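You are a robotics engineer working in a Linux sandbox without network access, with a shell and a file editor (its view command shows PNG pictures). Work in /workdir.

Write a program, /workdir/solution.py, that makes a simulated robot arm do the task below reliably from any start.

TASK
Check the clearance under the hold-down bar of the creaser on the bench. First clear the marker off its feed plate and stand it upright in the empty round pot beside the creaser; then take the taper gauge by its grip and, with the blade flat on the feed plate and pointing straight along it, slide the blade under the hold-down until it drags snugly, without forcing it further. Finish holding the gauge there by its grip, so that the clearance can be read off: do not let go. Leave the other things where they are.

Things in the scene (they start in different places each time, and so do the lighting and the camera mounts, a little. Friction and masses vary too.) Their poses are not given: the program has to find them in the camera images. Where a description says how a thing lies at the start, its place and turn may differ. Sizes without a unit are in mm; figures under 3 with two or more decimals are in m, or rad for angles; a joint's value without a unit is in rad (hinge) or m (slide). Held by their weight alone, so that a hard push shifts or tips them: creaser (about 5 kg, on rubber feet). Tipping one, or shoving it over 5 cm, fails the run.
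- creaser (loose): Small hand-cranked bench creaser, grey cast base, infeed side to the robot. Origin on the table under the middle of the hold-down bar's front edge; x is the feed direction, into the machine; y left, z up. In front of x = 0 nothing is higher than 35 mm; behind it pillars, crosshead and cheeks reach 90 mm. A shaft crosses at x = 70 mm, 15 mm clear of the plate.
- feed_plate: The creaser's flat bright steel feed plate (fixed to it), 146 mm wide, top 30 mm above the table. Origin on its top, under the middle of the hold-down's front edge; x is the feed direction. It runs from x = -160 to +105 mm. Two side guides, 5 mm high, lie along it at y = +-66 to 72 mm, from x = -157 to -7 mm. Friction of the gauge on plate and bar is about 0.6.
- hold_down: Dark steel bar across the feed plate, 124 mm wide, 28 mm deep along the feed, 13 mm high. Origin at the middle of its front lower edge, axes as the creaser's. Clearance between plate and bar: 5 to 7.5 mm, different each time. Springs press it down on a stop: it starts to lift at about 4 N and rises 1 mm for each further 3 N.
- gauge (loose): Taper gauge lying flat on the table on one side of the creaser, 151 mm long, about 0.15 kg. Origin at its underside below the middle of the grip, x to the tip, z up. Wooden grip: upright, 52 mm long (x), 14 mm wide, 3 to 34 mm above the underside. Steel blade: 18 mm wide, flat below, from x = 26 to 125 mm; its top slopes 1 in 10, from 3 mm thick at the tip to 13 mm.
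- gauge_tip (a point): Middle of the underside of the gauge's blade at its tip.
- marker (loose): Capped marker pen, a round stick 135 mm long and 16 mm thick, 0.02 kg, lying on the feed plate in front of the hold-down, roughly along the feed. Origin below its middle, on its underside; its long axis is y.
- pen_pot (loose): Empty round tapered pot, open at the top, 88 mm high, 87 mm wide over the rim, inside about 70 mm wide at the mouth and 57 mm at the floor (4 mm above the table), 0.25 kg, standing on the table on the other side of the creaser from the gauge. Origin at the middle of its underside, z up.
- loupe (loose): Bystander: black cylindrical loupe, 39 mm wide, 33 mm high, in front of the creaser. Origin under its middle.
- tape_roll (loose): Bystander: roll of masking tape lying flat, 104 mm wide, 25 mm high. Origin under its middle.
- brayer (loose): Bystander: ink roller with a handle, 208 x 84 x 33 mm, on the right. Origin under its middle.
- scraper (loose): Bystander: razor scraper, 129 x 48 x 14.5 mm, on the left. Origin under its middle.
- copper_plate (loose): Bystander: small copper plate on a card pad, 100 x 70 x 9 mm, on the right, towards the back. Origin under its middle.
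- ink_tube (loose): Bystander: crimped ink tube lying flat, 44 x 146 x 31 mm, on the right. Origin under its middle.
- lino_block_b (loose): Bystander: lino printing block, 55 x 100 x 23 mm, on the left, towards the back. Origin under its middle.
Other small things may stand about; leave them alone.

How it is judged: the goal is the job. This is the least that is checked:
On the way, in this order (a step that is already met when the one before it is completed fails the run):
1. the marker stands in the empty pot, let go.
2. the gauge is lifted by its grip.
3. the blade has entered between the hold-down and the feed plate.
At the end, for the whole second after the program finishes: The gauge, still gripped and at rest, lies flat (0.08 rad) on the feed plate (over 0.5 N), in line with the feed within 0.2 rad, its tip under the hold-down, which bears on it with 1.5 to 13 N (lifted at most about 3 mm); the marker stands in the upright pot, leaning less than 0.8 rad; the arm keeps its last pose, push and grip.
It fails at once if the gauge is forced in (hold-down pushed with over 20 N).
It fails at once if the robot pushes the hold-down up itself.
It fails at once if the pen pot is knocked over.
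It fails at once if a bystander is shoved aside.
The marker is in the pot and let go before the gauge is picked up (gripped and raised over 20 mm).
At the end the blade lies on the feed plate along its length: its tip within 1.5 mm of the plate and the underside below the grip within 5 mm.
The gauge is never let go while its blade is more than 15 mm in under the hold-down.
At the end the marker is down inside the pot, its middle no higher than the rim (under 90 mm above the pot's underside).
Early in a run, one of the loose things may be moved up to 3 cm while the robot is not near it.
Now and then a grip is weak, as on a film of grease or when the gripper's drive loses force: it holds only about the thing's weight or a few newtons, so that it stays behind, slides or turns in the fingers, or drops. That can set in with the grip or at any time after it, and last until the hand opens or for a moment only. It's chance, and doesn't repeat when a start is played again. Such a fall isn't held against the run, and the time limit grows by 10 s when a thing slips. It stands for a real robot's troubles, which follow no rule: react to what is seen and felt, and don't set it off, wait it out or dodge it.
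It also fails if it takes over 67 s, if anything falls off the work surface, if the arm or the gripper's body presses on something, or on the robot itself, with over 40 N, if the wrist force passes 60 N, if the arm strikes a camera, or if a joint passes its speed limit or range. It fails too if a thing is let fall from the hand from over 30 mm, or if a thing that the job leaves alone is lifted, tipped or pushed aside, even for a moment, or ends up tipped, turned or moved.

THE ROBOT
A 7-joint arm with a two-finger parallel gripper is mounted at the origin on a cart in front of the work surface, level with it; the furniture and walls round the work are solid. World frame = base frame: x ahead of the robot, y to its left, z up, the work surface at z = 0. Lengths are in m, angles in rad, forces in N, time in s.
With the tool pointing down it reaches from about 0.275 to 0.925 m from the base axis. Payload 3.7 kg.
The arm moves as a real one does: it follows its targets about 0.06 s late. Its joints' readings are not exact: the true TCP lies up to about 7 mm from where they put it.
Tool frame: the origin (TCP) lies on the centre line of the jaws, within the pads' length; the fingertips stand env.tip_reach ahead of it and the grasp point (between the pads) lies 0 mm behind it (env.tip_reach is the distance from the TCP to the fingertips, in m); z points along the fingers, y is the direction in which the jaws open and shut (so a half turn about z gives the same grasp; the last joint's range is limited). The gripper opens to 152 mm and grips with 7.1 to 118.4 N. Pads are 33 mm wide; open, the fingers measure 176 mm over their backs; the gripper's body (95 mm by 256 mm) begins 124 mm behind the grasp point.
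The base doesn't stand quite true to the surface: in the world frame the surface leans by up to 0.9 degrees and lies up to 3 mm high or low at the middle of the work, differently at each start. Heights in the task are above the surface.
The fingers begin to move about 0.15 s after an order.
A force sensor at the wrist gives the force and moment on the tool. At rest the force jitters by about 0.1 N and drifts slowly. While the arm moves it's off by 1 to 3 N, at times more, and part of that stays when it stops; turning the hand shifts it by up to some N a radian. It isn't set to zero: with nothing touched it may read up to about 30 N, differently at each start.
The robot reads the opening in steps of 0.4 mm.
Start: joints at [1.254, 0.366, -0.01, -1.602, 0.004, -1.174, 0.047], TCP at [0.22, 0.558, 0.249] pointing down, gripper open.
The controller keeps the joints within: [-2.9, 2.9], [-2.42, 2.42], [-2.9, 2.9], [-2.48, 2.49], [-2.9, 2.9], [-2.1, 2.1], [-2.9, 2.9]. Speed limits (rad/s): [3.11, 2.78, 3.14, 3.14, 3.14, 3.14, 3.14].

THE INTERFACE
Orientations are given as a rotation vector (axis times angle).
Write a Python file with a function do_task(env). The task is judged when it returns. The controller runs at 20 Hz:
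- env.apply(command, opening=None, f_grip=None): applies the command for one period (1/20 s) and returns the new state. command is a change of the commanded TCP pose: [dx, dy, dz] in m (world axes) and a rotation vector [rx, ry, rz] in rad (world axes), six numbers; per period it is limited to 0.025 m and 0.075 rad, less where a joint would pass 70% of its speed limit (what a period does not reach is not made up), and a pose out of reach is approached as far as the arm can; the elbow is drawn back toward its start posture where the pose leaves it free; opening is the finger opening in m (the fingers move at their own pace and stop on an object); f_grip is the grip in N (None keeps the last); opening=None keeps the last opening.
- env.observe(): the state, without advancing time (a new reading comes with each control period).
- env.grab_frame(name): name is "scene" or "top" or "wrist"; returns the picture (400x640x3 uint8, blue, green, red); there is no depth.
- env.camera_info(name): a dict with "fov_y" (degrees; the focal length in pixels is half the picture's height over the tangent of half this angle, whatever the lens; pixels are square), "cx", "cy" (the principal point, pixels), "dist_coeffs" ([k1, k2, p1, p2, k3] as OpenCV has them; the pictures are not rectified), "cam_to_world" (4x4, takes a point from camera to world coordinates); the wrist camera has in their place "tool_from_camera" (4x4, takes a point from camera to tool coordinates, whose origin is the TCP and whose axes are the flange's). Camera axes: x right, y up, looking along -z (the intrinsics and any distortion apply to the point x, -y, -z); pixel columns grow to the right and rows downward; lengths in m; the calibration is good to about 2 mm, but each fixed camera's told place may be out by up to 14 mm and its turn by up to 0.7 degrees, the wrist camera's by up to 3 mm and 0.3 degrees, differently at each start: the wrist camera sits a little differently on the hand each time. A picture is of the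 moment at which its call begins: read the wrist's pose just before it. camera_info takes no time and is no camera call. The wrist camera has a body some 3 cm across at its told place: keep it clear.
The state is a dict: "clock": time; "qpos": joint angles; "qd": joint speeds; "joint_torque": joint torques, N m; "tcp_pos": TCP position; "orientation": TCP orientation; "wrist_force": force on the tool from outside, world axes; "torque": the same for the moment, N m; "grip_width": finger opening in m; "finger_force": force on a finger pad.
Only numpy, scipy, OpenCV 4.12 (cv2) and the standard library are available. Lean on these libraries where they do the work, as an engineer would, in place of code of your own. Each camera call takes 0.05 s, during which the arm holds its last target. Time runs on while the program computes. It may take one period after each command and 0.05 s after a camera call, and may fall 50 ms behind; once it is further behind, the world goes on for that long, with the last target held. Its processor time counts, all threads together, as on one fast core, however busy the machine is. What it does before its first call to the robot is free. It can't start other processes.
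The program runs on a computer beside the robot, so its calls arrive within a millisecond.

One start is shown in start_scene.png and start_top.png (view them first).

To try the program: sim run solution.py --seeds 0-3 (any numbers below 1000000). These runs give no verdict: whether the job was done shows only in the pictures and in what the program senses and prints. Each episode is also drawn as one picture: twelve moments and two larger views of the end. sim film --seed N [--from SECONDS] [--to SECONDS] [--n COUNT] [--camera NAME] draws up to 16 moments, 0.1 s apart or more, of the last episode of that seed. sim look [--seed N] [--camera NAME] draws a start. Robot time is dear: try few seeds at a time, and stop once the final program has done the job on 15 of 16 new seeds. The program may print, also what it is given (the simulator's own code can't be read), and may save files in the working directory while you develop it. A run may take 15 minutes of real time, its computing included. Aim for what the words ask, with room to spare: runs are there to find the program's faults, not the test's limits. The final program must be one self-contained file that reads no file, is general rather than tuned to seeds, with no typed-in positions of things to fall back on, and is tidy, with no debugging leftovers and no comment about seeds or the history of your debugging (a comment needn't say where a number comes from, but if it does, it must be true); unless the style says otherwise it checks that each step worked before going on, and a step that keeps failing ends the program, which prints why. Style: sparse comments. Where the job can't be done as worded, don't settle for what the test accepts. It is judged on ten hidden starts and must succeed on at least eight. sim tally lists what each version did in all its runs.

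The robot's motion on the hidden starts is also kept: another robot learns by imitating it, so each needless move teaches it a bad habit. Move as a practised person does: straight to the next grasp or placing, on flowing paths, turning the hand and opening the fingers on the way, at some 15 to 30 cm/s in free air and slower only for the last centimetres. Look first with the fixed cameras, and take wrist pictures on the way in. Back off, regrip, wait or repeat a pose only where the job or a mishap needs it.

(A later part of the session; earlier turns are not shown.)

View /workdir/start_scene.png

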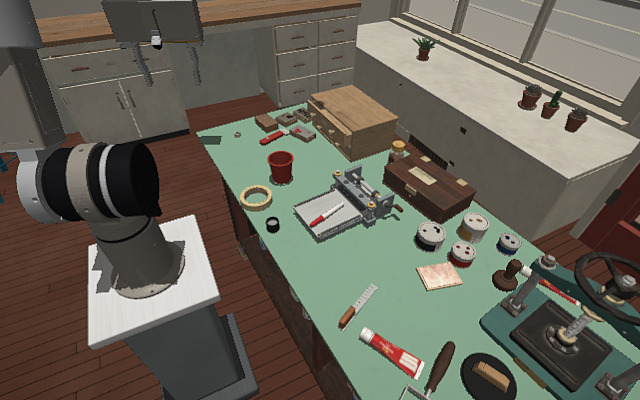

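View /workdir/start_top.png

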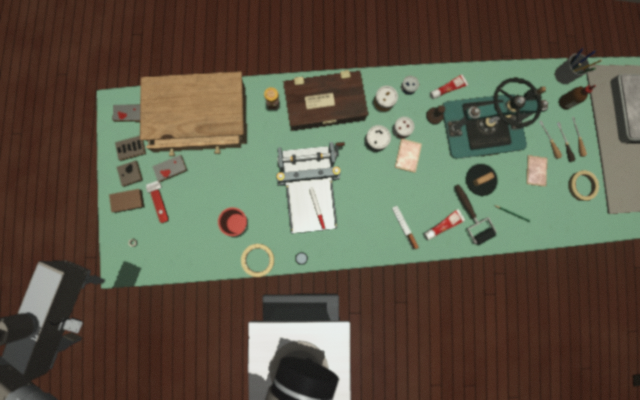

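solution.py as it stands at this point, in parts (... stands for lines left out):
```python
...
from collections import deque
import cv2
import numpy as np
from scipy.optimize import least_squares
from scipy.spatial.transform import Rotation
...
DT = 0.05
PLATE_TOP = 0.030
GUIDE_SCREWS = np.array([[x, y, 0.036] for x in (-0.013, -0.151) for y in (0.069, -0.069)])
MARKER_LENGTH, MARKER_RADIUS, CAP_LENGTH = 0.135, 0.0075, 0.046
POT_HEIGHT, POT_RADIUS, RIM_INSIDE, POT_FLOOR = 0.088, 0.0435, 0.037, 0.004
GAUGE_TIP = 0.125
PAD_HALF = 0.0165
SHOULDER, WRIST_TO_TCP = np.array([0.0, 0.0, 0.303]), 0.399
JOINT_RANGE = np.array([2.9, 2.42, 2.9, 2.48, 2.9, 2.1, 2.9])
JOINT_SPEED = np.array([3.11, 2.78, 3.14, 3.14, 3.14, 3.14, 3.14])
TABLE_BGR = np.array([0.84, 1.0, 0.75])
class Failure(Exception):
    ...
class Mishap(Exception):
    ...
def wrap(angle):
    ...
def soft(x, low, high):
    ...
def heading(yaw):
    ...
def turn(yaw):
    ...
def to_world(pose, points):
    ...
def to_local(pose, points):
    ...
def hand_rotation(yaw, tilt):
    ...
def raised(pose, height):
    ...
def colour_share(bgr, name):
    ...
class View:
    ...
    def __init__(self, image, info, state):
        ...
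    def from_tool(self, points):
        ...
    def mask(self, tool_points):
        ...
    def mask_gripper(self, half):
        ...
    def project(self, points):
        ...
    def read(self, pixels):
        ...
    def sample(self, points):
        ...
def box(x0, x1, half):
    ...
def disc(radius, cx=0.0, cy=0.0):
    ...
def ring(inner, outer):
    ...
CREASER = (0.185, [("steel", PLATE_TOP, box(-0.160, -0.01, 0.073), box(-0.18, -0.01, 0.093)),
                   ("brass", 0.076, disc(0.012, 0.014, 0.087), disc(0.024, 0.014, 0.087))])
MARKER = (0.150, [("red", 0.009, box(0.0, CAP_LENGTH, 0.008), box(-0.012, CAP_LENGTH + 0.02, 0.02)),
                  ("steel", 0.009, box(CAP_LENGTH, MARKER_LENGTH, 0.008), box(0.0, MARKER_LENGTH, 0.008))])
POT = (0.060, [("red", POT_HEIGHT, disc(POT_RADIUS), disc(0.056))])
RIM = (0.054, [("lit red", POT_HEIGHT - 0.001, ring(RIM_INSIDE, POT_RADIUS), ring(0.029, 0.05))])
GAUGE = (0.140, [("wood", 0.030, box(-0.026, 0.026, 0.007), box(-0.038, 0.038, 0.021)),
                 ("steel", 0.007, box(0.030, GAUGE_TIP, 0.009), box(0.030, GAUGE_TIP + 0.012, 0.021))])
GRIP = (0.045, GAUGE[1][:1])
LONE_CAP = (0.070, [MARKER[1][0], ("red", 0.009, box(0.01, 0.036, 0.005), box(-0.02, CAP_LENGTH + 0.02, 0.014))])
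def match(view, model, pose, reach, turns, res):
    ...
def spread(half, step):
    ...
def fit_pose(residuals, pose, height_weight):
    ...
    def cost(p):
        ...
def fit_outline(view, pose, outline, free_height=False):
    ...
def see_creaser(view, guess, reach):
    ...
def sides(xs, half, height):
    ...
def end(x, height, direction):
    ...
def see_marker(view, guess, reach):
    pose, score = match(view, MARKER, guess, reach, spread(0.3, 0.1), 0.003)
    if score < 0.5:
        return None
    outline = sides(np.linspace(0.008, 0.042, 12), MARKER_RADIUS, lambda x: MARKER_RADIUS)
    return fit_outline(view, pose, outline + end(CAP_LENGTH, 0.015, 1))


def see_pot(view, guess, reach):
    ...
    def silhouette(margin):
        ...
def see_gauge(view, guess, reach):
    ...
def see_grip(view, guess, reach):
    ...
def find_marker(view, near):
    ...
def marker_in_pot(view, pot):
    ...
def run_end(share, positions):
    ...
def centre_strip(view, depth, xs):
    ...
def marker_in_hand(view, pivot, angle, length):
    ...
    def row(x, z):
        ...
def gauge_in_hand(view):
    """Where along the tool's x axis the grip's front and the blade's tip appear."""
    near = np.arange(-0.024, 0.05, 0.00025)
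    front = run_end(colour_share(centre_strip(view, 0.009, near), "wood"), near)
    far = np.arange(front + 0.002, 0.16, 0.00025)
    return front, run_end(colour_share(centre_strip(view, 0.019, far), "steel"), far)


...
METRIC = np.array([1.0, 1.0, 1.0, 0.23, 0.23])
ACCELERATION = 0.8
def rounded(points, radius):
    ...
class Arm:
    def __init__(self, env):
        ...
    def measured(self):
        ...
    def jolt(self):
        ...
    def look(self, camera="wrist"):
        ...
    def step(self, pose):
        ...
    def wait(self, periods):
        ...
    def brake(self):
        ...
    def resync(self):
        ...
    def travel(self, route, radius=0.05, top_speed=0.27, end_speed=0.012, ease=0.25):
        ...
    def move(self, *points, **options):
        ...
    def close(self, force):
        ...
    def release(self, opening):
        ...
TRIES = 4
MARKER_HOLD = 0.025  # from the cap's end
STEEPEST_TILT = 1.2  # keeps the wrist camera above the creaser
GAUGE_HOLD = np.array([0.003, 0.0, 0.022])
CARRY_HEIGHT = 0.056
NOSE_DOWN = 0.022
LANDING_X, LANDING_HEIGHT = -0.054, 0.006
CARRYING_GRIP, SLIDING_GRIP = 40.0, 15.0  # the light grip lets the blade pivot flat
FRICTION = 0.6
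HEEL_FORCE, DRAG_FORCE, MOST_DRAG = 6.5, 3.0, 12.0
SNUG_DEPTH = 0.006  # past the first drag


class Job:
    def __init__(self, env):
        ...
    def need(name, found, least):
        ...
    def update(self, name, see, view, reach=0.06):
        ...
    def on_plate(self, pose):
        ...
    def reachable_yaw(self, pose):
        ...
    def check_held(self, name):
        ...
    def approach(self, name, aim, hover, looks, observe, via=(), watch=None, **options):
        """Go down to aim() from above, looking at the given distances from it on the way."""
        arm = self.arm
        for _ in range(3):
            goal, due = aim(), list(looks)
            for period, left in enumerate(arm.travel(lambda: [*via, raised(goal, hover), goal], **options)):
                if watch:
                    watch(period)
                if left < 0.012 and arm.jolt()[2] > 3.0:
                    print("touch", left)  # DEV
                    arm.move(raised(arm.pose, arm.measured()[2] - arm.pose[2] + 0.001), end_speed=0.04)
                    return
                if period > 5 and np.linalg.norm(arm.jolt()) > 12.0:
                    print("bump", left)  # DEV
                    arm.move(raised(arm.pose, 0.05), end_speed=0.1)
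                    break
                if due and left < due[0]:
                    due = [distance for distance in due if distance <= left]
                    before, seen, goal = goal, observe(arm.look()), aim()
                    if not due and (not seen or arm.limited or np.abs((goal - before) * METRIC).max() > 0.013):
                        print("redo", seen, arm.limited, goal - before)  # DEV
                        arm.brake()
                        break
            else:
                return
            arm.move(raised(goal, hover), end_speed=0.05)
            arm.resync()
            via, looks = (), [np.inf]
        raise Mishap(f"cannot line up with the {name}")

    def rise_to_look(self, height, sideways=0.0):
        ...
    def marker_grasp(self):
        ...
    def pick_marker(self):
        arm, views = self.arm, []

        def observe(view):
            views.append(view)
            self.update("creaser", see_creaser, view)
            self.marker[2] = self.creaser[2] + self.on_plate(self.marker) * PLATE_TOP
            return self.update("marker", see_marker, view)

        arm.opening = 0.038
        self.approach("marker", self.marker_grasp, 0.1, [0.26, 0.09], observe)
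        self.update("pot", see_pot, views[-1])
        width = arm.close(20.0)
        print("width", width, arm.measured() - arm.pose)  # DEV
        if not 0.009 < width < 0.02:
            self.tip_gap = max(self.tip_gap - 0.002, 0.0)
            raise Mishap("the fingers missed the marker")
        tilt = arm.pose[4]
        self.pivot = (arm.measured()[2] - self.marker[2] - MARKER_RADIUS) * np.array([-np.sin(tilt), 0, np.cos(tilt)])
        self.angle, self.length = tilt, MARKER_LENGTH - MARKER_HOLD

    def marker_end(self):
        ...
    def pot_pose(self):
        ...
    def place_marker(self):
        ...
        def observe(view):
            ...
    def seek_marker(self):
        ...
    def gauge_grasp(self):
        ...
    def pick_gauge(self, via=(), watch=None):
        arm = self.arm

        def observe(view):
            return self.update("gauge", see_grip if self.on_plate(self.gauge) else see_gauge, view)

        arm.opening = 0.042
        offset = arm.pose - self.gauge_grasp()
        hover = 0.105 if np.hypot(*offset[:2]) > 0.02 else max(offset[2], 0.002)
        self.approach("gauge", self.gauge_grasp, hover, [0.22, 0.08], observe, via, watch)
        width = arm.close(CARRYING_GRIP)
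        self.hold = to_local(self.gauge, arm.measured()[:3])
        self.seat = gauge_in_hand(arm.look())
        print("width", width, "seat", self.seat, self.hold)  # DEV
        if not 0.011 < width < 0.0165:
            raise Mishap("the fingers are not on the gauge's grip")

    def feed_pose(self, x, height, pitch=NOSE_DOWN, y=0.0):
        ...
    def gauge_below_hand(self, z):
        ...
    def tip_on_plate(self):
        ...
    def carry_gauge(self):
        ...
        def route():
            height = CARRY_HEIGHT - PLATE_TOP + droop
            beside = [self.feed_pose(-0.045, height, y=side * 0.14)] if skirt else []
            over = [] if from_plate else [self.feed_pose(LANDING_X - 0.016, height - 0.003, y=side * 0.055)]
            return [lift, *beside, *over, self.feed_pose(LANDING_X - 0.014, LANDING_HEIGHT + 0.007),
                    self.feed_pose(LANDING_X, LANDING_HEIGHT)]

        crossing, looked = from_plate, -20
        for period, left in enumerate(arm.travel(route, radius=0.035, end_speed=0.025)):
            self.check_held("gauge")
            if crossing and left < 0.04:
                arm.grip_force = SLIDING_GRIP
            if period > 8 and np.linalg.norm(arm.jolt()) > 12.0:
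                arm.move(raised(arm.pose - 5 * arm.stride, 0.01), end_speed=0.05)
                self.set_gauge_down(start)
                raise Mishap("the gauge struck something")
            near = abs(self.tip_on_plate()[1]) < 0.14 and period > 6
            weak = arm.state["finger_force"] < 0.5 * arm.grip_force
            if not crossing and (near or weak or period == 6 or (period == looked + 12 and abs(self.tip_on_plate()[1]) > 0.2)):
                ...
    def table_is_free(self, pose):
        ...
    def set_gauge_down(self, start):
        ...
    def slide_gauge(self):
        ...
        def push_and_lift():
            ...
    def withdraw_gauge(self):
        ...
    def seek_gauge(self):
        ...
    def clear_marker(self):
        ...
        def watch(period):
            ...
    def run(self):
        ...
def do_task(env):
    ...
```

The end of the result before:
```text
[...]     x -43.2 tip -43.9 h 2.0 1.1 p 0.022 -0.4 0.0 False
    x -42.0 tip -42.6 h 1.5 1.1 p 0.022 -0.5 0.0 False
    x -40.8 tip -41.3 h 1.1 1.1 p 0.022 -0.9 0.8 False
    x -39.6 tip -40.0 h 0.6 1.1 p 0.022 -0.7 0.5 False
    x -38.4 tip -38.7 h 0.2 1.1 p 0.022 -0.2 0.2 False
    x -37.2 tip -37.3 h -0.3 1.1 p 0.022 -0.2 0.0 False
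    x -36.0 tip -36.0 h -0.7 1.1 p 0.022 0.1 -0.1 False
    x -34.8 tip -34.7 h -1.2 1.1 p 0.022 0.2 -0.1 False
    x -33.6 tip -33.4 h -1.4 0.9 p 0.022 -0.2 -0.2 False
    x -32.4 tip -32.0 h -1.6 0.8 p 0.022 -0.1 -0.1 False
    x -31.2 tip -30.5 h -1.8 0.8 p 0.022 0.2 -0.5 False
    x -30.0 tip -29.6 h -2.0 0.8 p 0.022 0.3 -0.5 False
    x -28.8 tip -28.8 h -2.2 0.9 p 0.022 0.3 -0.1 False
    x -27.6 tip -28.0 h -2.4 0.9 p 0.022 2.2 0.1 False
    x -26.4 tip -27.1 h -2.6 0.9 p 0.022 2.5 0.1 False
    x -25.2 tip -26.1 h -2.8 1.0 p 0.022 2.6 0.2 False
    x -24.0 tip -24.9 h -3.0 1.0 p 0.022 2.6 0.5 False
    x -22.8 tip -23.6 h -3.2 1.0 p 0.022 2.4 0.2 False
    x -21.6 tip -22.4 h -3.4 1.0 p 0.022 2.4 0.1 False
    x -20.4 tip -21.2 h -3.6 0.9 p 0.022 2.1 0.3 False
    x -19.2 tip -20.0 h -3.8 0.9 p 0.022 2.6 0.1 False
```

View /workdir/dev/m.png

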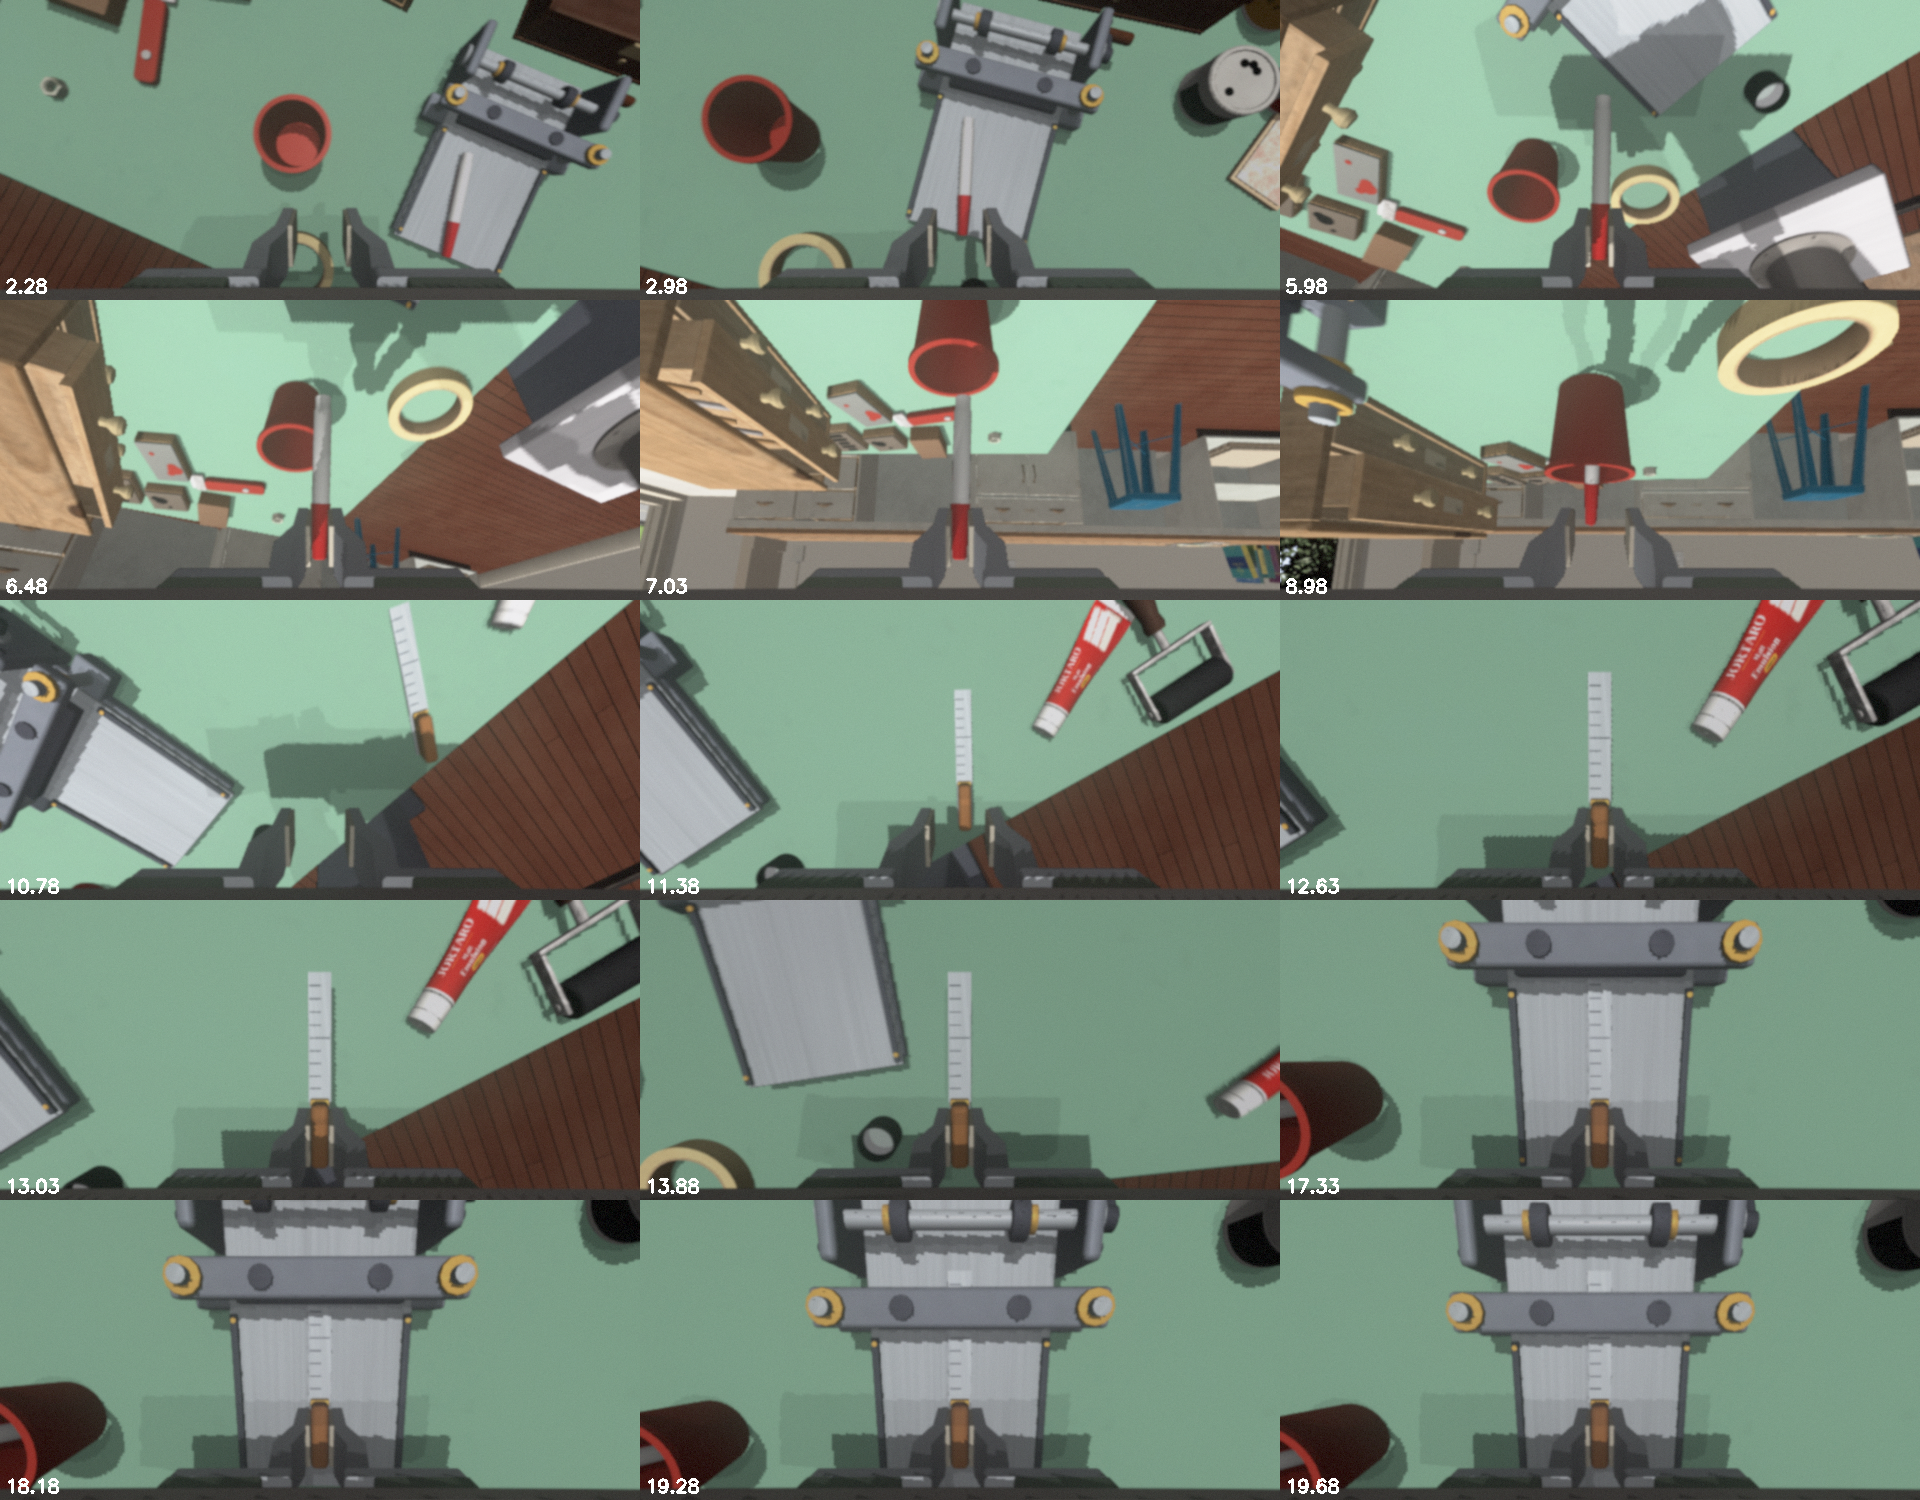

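```bash
cd /workdir; cat > dev/an7.py <<'E'
import sys,pickle;sys.path.insert(0,'/workdir')
from solution import *
o=[];g=[]
for sd in range(12):
    log,pics=pickle.load(open(f'dev/run{sd}.pkl','rb'))
    top=View(pics[0][2],pics[0][3],pics[0][1]);c=match(top,CREASER,np.r_[.5,0,0,0],.3,spread(.56,.07),.005)[0]
    m=match(top,MARKER,np.r_[to_world(c,[-.15,0,.03]),c[3]],.07,spread(.6,.1),.003)[0];r=[m[3]]
    for n,s,im,i in pics[1:3]:
        v=View(im,i,s);c=see_creaser(v,c,.06);m[2]=c[2]+.03;m=see_marker(v,m,.06);r.append(m[3])
        y,x=np.meshgrid(np.arange(.02,-.02,-.0003),np.arange(.145,-.01,-.0003));z=np.clip(v.sample(to_world(m,np.dstack([x,y,0*x+.0075])))[0],0,255).astype(np.uint8).copy();z[::8,67]=(255,0,0);o.append(z)
    print(sd,np.round(r,3))
    g.append(cv2.resize(pics[-1][2][180:260,295:340],(133,237),interpolation=cv2.INTER_CUBIC))
    print('   ',[round(float(gauge_in_hand(View(im,i,s))[0])*1e3,1) for n,s,im,i in pics if s['clock']>11 and s['grip_width']<.016])
W=lambda l:np.hstack([x[:,:133] for x in l])
cv2.imwrite('dev/m.png',np.vstack([W(o[::2]),W(o[1::2]),W(g)]))
E
python3 dev/an7.py
```

View /workdir/dev/m.png

```text
0 [-0.11  -0.012 -0.034]
    [20.5, 20.5, 20.5, 20.3]
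1 [0.01  0.139 0.116]
    [20.8, 20.8, 21.8, 21.3]
2 [-0.44  -0.34  -0.414]
    [23.3, 23.3, 23.0, 23.3, 23.3, 23.0, 23.0]
3 [-0.1   -0.154 -0.092]
    [24.3, 24.3, 24.5, 24.5, 18.8, 18.5, 18.8, 18.8, 18.5]
4 [-0.24  -0.271 -0.188]
    [23.3, 23.5, 23.3, 23.3, 23.5, 23.3, 23.5, 23.5]
5 [-0.27  -0.346 -0.262]
    [23.3, 23.5, 23.5, 23.5, 24.3, 24.0, 24.0]
6 [-0.2   -0.087 -0.187]
    [23.5, 23.5, 23.5, 23.5, 23.5, 23.5]
7 [-0.04   0.042  0.106]
    [23.0, 22.8, 22.8, 22.8, 22.5, 22.5, 22.3]
8 [0.04  0.02  0.118]
    [23.3, 23.0, 23.0, 23.5, 23.5, 23.0]
9 [0.27  0.369 0.373]
    [22.8, 22.8, 23.0, 17.5, 16.8, 16.3, 16.5]
10 [ 0.03   0.018 -0.002]
    [24.3, 24.3, 24.3, 24.3, 24.3, 24.3]
11 [-0.34  -0.416 -0.34 ]
    [22.3, 22.0, 22.0, 22.0, 21.8, 22.0, 21.8, 22.0, 21.5]
```

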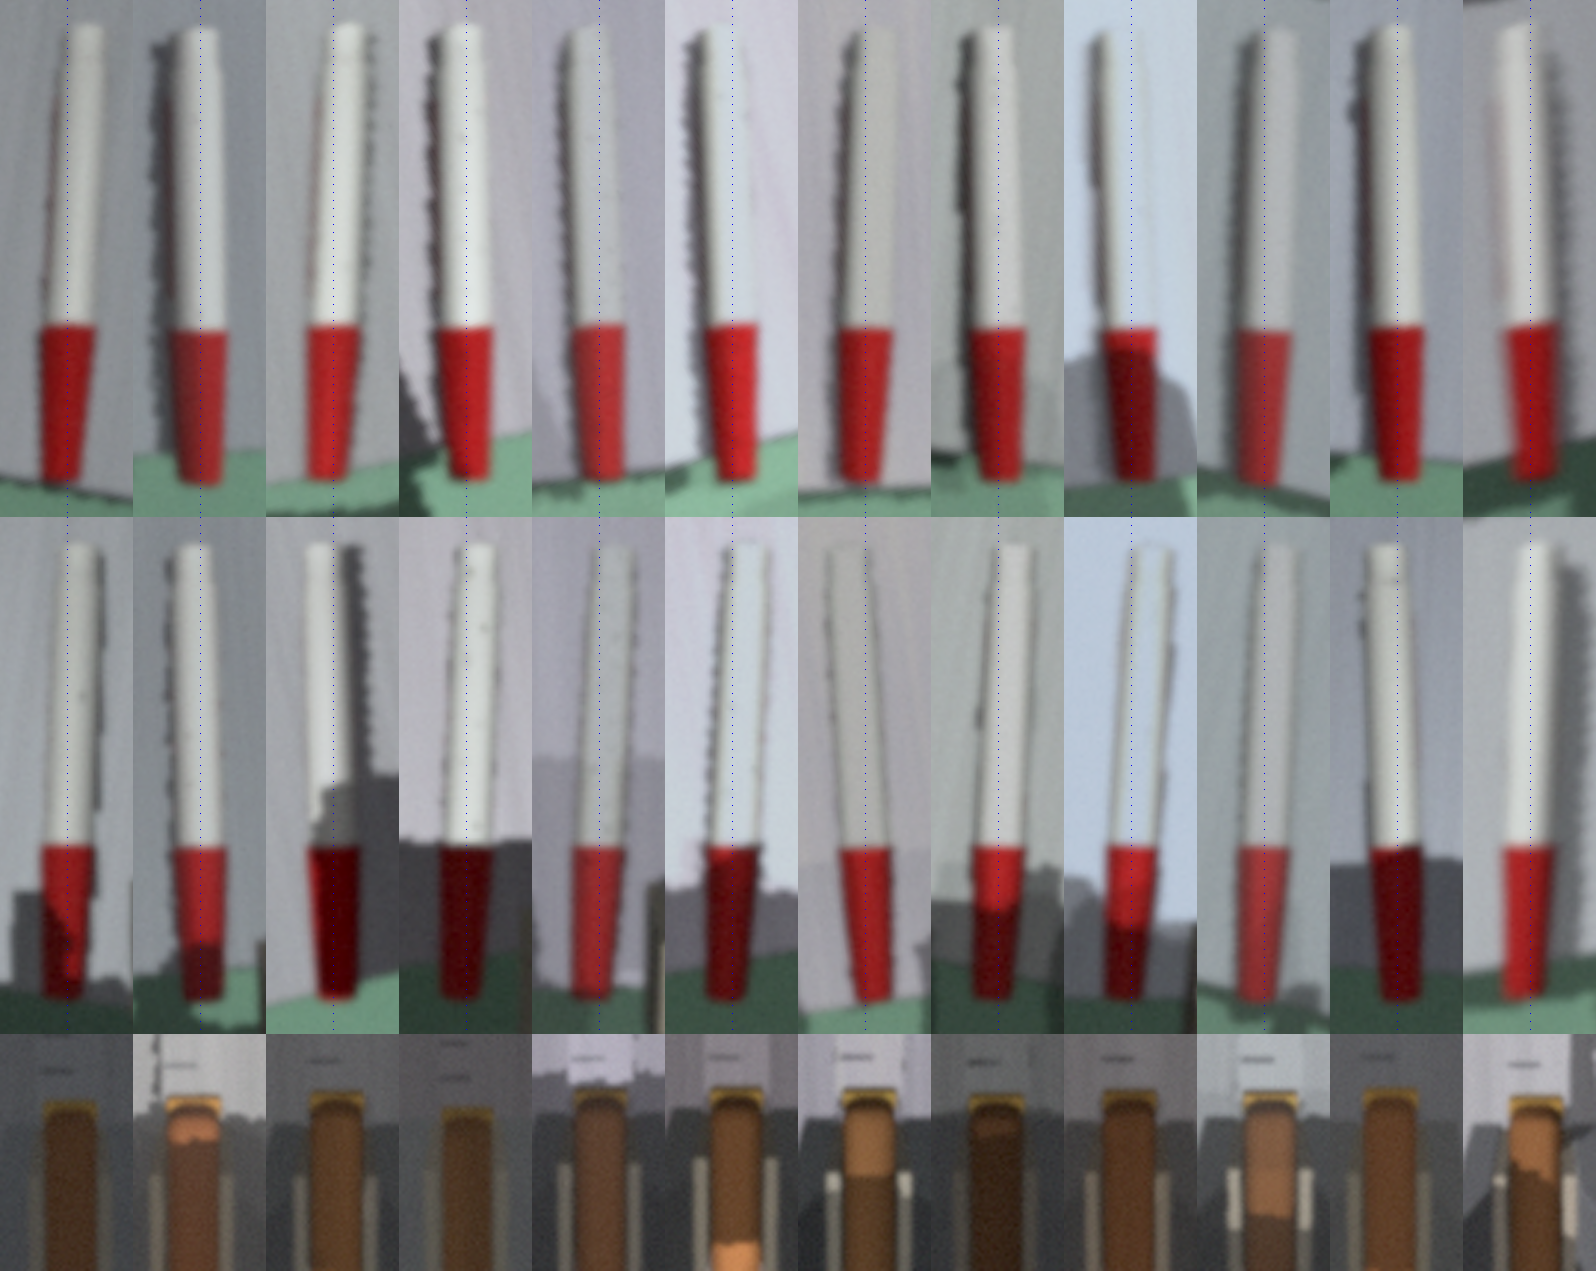

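```bash
cd /workdir; python3 - <<'E'
exec(open('dev/ed.py').read())
rep('''    outline = sides(np.linspace(0.008, 0.042, 12), MARKER_RADIUS, lambda x: MARKER_RADIUS)
''','''    outline = [([x, s * (0.0056 + 0.05 * x), MARKER_RADIUS], [0, s, 0])
               for x in np.linspace(0.004, 0.042, 14) for s in (1, -1)]
''')
rep('''    front = run_end(colour_share(centre_strip(view, 0.009, near), "wood"), near)
''','''    blue, _, red = centre_strip(view, 0.009, near).T
    front = near[(red - blue) / (red + 8) > 0.25].max(initial=near[0])
''')
rep("width = arm.close(CARRYING_GRIP)","width = arm.close(LIGHT_GRIP)")
rep("arm.close(20.0)","arm.close(LIGHT_GRIP)")
s=s.replace("SLIDING_GRIP","LIGHT_GRIP").replace("CARRYING_GRIP","FIRM_GRIP")
rep("# the light grip lets the blade pivot flat","# held lightly, a thing yields to what it touches")
rep('''            if crossing and left < 0.04:
                arm.grip_force = LIGHT_GRIP
''','''            weak = arm.state["finger_force"] < 0.5 * arm.grip_force
            arm.grip_force = FIRM_GRIP if period > 2 and left > 0.04 else LIGHT_GRIP
''')
rep('''            weak = arm.state["finger_force"] < 0.5 * arm.grip_force
            if not crossing''','''            if not crossing''')
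rep("np.abs((goal - before) * METRIC).max() > 0.013","np.abs((goal - before) / LATE_CORRECTION).max() > 1")
rep("TRIES = 4\n","TRIES = 4\nLATE_CORRECTION = np.array([0.013, 0.013, 0.013, 0.15, 0.15])  # more than this and the descent starts afresh\n")
save()
E
python3 dev/an7.py;  python3 - <<'E'
import pickle,numpy as np
log,pics=pickle.load(open('/workdir/dev/run9.pkl','rb'))
print([(l['f'],round(l['finger_force'],1)) for l in log if 12.3<l['clock']<12.8 or 14.25<l['clock']<14.5])
log,pics=pickle.load(open('/workdir/dev/run11.pkl','rb'))
print([(l['f'],round(l['finger_force'],1)) for l in log if 14.1<l['clock']<14.8])
E
```

View /workdir/dev/m.png

```text
0 [-0.11  -0.062 -0.07 ]
    [21.0, 21.0, 21.0, 20.8]
1 [0.01  0.156 0.145]
    [21.3, 21.3, 22.3, 21.8]
2 [-0.44  -0.387 -0.382]
    [23.5, 23.5, 23.5, 23.5, 23.8, 23.5, 23.5]
3 [-0.1   -0.119 -0.137]
    [24.8, 24.8, 25.0, 24.8, 19.3, 19.3, 19.3, 19.3, 19.0]
4 [-0.24  -0.228 -0.241]
    [23.5, 24.0, 23.5, 23.5, 24.0, 23.8, 24.0, 24.0]
5 [-0.27  -0.301 -0.309]
    [23.8, 23.8, 23.8, 23.8, 24.5, 24.5, 24.5]
6 [-0.2   -0.123 -0.138]
    [24.0, 24.0, 24.0, 23.8, 23.8, 23.8]
7 [-0.04   0.065  0.058]
    [23.5, 23.3, 23.3, 23.0, 23.0, 22.8, 22.8]
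8 [0.04  0.063 0.056]
    [23.5, 23.5, 23.5, 23.8, 23.8, 23.5]
9 [0.27  0.329 0.322]
    [23.3, 23.3, 23.5, 23.0, 23.0, 22.8, 22.8]
10 [0.03  0.042 0.029]
    [24.8, 24.8, 24.8, 24.5, 24.8, 24.5]
11 [-0.34  -0.4   -0.362]
    [22.8, 22.3, 22.3, 22.3, 22.3, 22.3, 22.3, 22.3, 21.8]
[(40.0, 0.0), (40.0, 0.0), (40.0, 0.0), (40.0, 0.0), (40.0, 1.2), (40.0, 40.0), (40.0, 40.0), (40.0, 40.0), (40.0, 40.0), (40.0, 40.0), (40.0, 40.0), (15.0, 15.0), (15.0, 15.0), (15.0, 15.0)]
[(40.0, 40.0), (40.0, 39.9), (40.0, 8.8), (40.0, 6.2), (40.0, 6.2), (40.0, 6.2), (40.0, 6.2), (10.0, 10.0), (10.0, 10.0), (10.0, 10.0), (10.0, 10.0), (10.0, 10.0)]
```

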